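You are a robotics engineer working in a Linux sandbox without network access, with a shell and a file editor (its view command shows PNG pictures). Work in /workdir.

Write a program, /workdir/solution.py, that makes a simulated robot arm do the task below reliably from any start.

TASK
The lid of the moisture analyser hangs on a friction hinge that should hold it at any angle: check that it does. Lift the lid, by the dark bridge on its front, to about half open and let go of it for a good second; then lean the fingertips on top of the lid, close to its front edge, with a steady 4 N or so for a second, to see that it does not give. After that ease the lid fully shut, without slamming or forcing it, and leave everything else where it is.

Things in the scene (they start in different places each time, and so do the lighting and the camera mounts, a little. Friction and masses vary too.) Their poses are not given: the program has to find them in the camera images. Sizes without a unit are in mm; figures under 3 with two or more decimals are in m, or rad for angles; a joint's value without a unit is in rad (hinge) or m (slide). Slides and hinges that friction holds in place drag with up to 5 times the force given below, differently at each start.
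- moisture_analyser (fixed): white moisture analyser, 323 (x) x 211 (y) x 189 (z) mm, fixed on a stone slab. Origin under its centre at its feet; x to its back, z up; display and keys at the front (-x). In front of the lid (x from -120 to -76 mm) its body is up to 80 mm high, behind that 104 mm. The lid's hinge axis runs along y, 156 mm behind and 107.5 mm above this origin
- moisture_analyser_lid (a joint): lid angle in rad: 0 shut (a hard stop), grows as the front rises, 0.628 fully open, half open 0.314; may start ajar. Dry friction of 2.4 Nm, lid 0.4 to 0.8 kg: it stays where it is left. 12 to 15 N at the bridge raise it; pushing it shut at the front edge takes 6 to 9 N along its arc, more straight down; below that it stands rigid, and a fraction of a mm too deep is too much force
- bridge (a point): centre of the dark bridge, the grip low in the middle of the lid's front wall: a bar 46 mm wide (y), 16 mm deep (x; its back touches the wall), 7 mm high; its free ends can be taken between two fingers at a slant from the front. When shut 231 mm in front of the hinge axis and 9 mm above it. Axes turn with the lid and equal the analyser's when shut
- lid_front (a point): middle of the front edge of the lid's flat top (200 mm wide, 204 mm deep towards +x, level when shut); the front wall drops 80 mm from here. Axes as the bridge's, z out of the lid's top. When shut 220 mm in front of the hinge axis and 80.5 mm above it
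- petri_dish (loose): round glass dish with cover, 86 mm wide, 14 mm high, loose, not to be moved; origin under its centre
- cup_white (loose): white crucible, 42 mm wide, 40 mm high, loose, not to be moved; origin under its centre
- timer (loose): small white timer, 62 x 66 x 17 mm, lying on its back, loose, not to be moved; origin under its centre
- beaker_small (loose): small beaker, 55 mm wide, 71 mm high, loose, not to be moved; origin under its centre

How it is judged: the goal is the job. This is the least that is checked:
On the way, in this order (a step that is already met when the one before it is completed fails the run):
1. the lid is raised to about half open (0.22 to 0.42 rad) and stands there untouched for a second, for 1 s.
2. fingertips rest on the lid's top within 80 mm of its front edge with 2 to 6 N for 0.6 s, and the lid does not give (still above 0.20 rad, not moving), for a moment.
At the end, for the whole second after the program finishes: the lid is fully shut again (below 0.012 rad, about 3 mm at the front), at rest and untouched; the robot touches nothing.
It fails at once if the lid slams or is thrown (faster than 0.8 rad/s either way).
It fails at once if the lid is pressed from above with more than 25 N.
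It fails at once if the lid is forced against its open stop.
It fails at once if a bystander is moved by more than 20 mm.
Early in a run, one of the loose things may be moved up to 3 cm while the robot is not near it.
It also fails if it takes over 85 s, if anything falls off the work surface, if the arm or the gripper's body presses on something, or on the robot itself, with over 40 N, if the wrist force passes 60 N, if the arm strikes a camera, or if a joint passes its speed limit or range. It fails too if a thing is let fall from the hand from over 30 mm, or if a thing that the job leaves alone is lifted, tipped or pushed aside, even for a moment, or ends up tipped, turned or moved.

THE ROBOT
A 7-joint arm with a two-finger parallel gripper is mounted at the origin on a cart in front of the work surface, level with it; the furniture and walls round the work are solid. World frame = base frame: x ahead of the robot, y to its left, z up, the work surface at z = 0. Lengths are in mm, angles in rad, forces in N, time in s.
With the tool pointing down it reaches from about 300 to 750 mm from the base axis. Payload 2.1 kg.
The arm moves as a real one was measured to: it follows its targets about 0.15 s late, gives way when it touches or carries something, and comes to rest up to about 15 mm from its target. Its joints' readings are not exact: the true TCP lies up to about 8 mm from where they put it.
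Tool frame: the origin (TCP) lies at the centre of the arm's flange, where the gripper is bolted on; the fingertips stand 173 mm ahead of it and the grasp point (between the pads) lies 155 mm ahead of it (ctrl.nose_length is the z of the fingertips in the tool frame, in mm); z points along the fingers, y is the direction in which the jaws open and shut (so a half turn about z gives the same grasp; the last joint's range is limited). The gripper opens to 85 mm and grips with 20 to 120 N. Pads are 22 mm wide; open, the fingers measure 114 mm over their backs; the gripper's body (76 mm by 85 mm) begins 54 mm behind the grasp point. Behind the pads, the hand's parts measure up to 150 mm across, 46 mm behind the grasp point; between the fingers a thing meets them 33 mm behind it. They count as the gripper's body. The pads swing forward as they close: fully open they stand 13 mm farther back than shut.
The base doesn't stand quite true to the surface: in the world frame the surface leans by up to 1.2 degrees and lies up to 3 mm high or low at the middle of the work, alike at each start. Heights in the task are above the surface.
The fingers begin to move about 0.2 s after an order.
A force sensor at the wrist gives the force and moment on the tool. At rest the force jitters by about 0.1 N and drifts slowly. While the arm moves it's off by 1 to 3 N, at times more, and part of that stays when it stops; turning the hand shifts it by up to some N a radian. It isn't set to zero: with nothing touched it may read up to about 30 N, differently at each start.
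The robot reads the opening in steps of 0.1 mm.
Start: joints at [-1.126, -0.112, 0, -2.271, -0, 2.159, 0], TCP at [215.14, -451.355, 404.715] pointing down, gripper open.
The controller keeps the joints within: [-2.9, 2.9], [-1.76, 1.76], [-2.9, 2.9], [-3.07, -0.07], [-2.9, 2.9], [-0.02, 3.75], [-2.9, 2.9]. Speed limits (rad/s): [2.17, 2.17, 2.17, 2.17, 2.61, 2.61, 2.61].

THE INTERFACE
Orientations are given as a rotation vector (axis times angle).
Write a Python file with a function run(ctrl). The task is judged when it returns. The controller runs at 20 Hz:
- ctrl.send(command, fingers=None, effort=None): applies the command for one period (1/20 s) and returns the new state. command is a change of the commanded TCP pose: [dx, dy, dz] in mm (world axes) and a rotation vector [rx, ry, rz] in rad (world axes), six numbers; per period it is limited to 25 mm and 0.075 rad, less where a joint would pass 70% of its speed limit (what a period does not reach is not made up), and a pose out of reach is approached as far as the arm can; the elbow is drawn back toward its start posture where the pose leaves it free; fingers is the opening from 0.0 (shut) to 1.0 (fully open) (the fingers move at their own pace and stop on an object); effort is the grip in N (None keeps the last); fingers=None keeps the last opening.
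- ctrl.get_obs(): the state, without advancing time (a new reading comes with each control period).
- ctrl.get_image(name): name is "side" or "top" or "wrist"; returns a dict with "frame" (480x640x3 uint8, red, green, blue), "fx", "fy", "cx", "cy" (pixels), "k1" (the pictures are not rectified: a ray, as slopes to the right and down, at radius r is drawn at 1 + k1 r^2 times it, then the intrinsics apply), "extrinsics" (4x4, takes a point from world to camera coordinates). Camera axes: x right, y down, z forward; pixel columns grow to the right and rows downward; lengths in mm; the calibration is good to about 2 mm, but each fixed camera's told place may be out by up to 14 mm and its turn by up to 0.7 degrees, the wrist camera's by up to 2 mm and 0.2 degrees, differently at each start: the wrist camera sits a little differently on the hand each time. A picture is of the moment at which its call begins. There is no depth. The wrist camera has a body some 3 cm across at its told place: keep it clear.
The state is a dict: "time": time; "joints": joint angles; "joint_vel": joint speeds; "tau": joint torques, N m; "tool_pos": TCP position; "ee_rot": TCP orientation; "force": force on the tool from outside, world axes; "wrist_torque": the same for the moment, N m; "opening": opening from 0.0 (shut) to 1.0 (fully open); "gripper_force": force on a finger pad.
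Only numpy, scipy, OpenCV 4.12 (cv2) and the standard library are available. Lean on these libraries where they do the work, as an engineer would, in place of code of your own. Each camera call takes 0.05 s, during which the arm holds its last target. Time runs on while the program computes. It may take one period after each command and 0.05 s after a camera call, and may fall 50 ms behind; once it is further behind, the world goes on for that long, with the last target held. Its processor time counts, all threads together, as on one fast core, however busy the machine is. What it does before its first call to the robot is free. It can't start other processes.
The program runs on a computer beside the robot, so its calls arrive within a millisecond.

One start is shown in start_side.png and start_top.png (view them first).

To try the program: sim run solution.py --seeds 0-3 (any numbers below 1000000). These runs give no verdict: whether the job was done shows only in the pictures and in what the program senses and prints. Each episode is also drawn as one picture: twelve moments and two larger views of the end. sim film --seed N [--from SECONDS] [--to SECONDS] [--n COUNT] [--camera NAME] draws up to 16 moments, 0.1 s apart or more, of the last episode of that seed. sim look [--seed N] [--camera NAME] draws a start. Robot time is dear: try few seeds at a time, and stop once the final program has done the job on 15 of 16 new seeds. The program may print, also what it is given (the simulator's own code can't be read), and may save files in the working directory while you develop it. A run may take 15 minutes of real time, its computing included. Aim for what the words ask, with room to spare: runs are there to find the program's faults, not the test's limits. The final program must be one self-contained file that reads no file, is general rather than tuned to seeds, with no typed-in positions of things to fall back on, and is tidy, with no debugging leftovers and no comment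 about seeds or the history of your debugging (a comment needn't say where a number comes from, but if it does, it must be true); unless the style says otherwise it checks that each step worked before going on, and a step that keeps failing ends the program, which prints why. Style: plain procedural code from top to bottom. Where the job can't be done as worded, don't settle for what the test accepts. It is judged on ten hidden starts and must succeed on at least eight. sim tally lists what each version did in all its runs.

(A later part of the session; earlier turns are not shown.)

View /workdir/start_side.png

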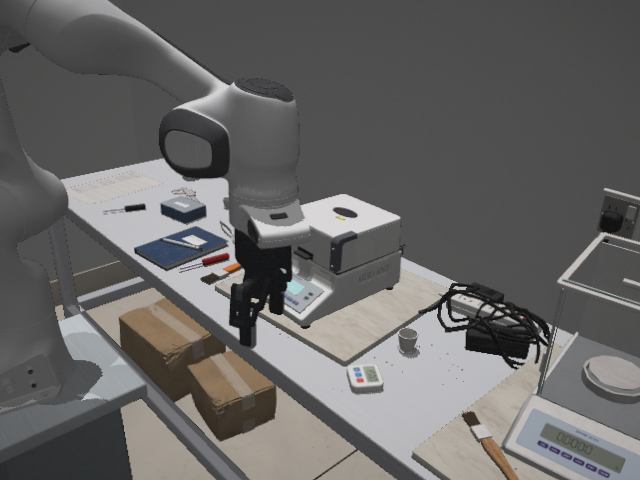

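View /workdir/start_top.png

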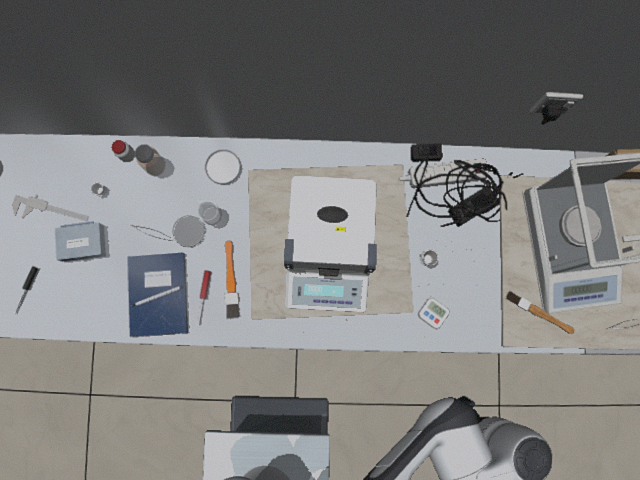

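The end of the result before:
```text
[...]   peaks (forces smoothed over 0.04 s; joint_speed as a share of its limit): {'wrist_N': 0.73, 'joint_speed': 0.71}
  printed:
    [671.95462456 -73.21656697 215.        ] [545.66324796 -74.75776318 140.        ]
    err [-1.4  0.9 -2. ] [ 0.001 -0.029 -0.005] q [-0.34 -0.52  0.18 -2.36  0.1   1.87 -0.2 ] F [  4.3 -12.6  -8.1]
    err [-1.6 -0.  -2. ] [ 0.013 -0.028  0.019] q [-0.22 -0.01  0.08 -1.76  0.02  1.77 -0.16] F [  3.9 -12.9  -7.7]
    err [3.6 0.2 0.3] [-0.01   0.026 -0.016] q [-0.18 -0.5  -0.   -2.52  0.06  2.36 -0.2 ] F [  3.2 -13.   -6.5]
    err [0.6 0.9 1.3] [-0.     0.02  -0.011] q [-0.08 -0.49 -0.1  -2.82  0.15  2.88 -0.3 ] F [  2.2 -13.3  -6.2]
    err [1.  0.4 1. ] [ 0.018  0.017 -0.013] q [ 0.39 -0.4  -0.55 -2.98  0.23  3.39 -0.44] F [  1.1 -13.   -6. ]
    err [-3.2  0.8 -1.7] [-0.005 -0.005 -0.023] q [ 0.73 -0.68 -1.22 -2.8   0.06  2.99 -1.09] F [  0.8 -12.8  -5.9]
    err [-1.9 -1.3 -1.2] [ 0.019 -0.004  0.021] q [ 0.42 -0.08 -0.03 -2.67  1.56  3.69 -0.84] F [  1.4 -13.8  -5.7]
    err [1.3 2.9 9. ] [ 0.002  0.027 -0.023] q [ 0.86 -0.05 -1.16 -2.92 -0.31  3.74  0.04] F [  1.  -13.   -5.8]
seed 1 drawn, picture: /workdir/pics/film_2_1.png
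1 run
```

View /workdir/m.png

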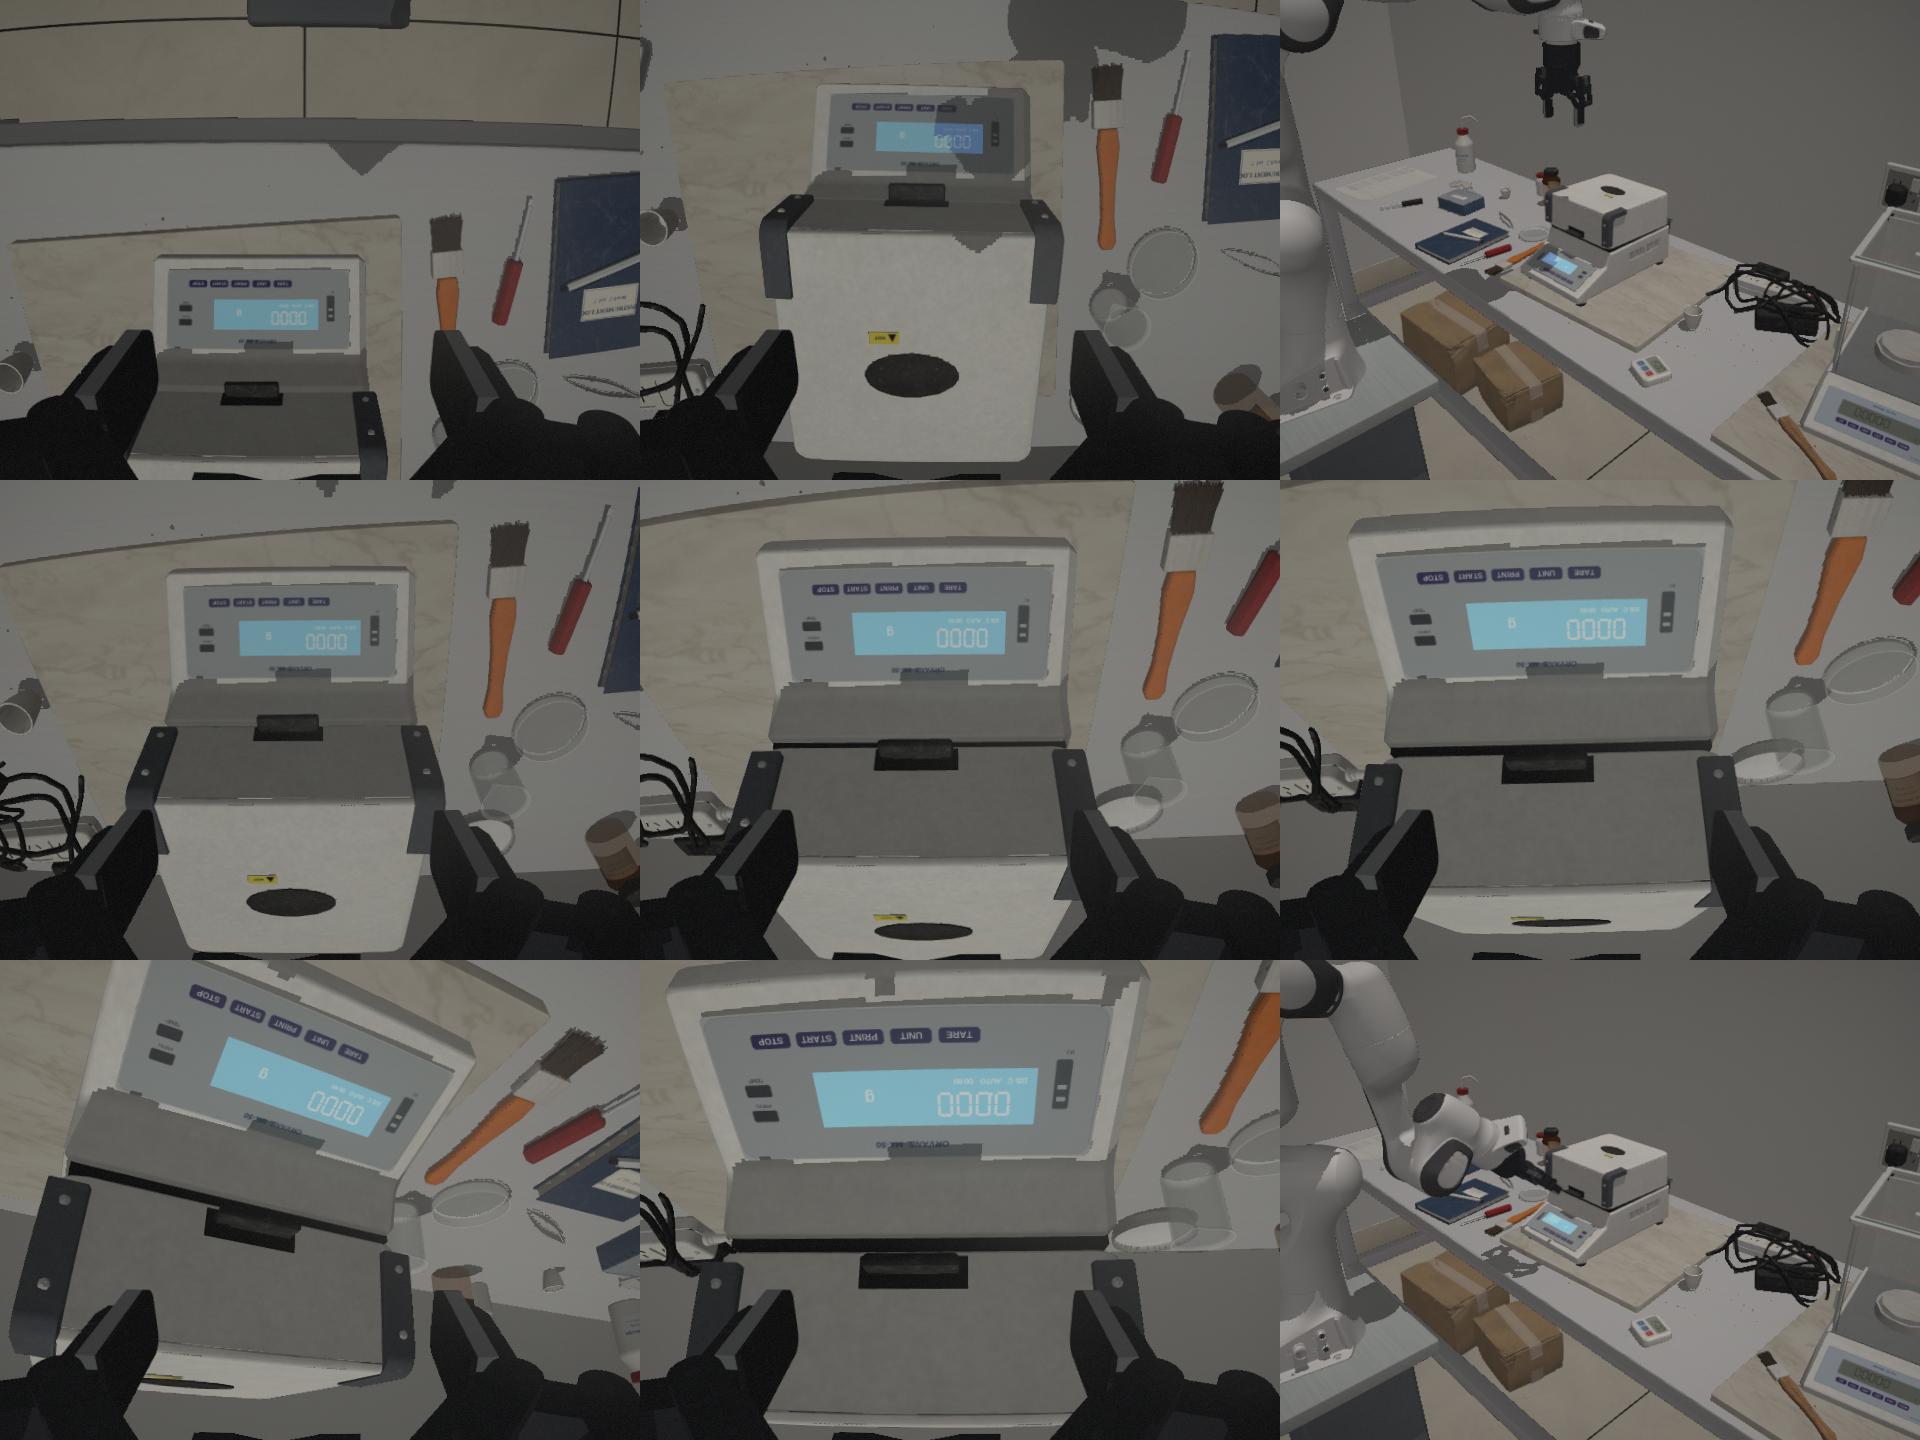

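```bash
cd /workdir; python3 -c "
import cv2,numpy as np
for i in [2,4,6,7,8,9]:
    a=cv2.imread(f'd/v{i}.png'); a=(255*(a/255.)**0.6).astype(np.uint8)
    cv2.imwrite(f'd/b{i}.png',cv2.resize(a,None,fx=3,fy=3,interpolation=cv2.INTER_CUBIC))"
```

View /workdir/d/b2.png

View /workdir/d/b4.png

View /workdir/d/b7.png

View /workdir/d/b9.png

View /workdir/d/b8.png

View /workdir/d/b6.png

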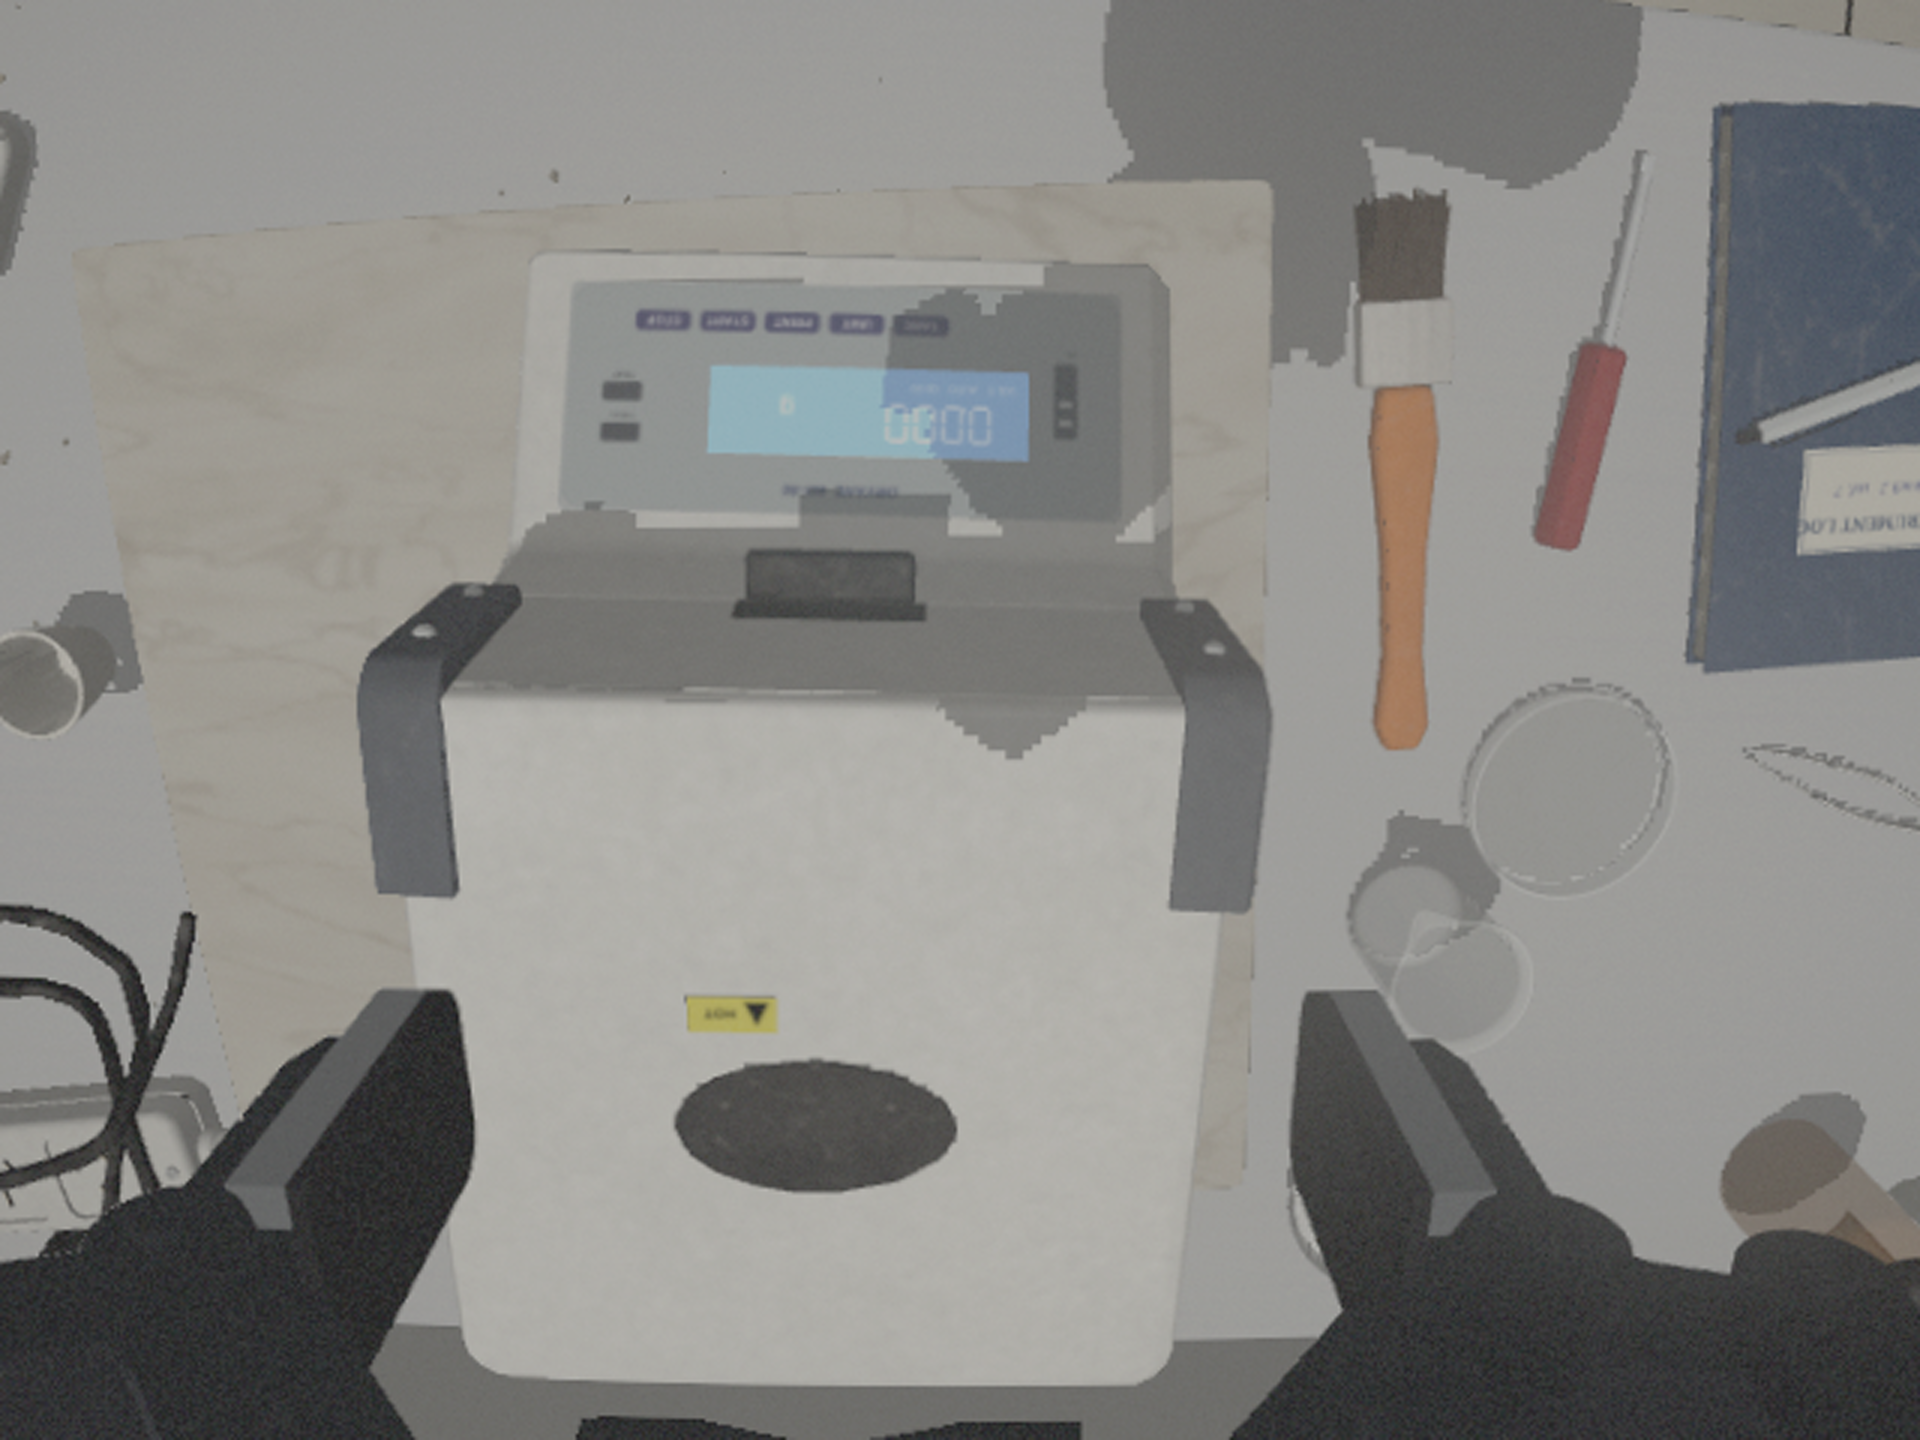

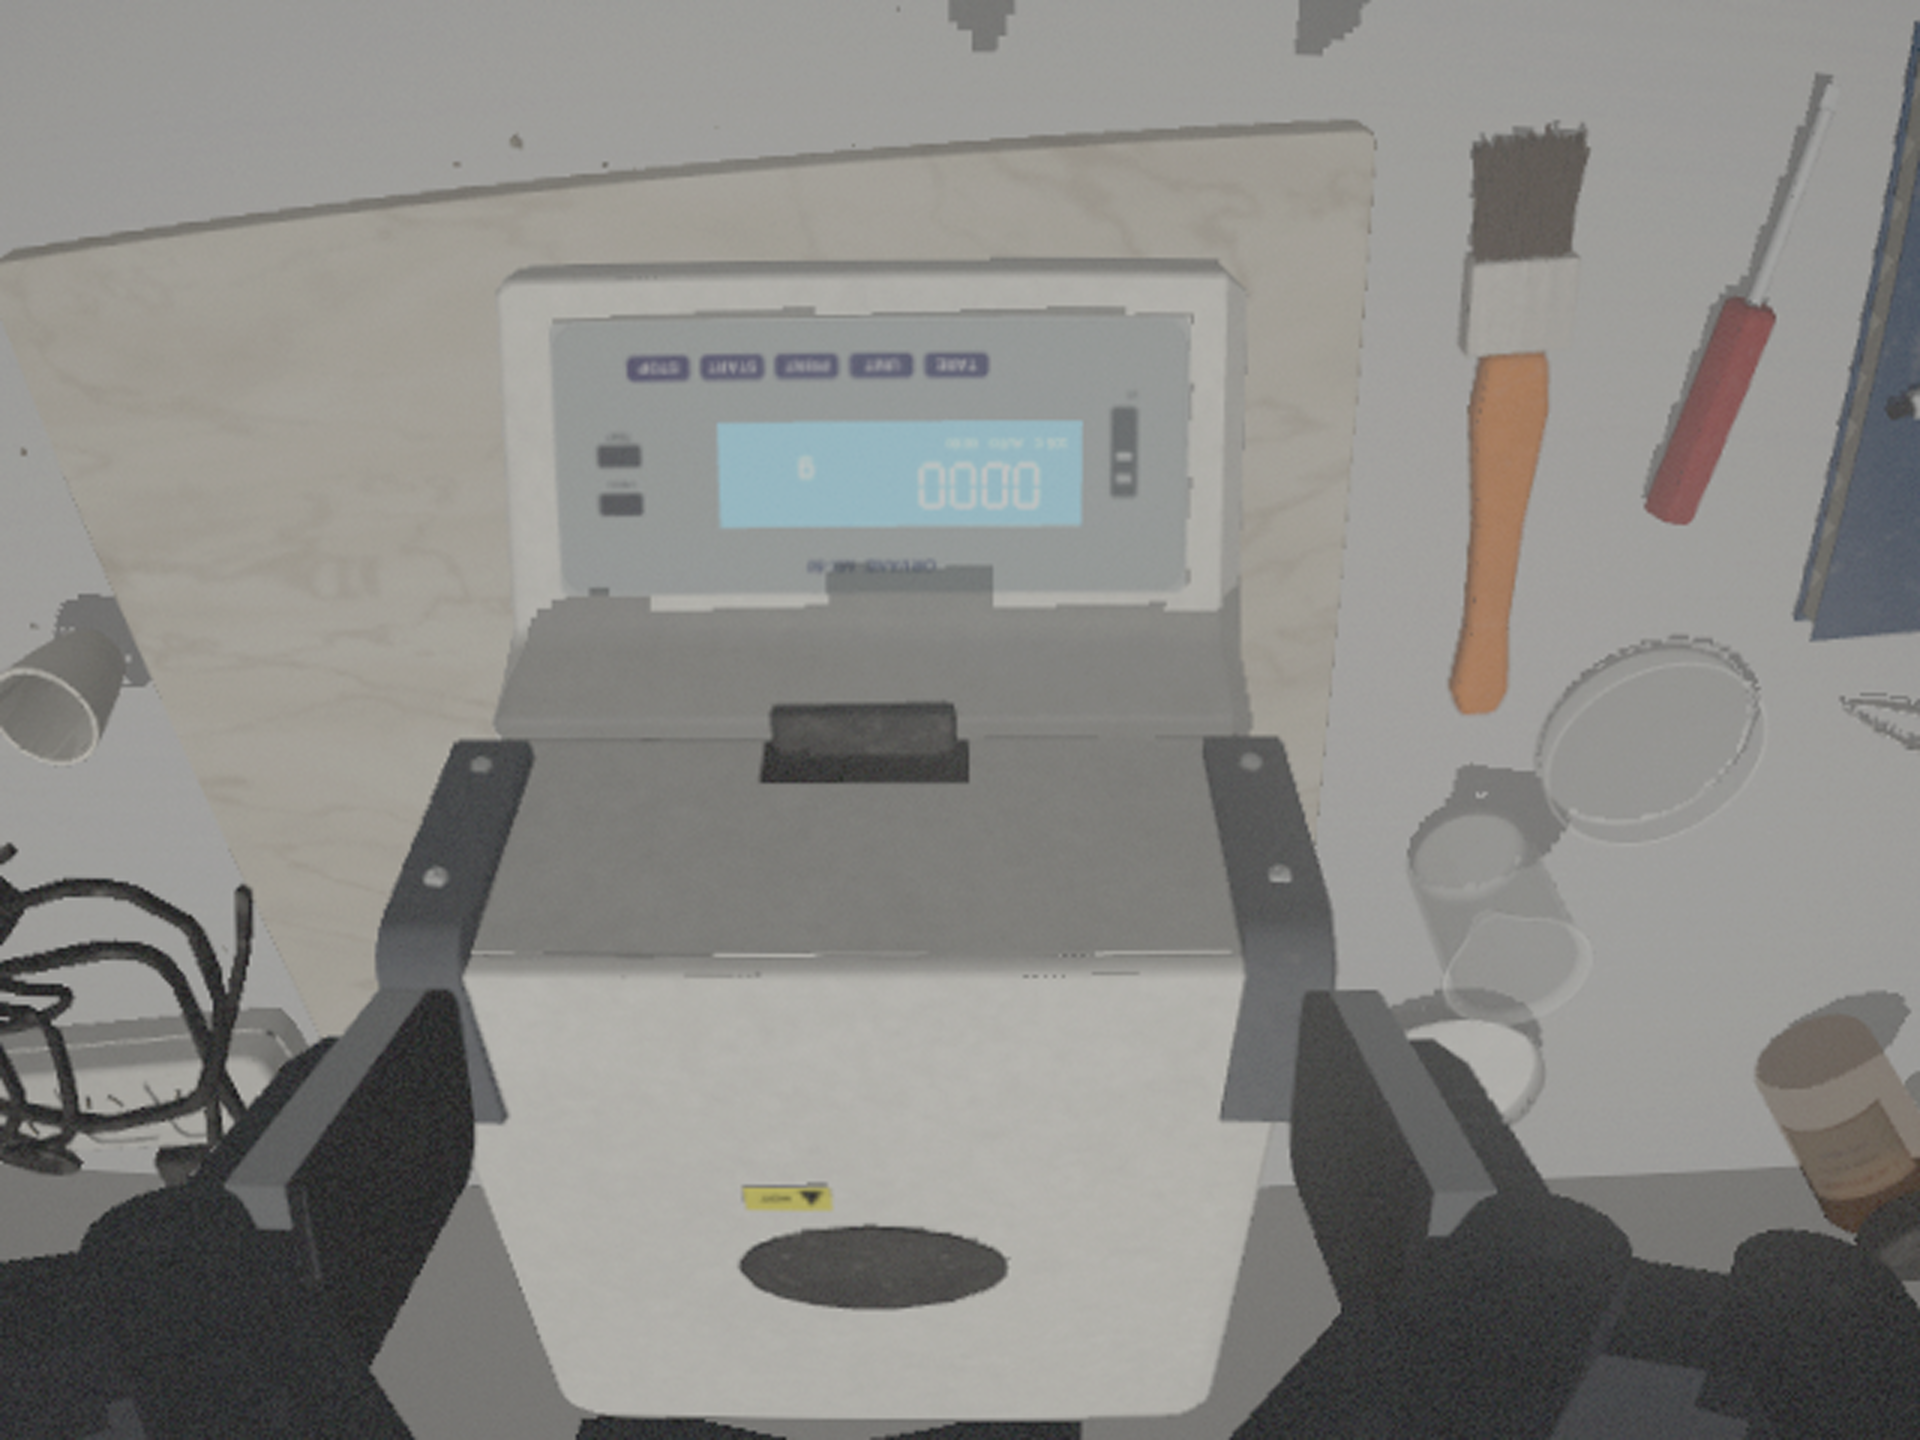

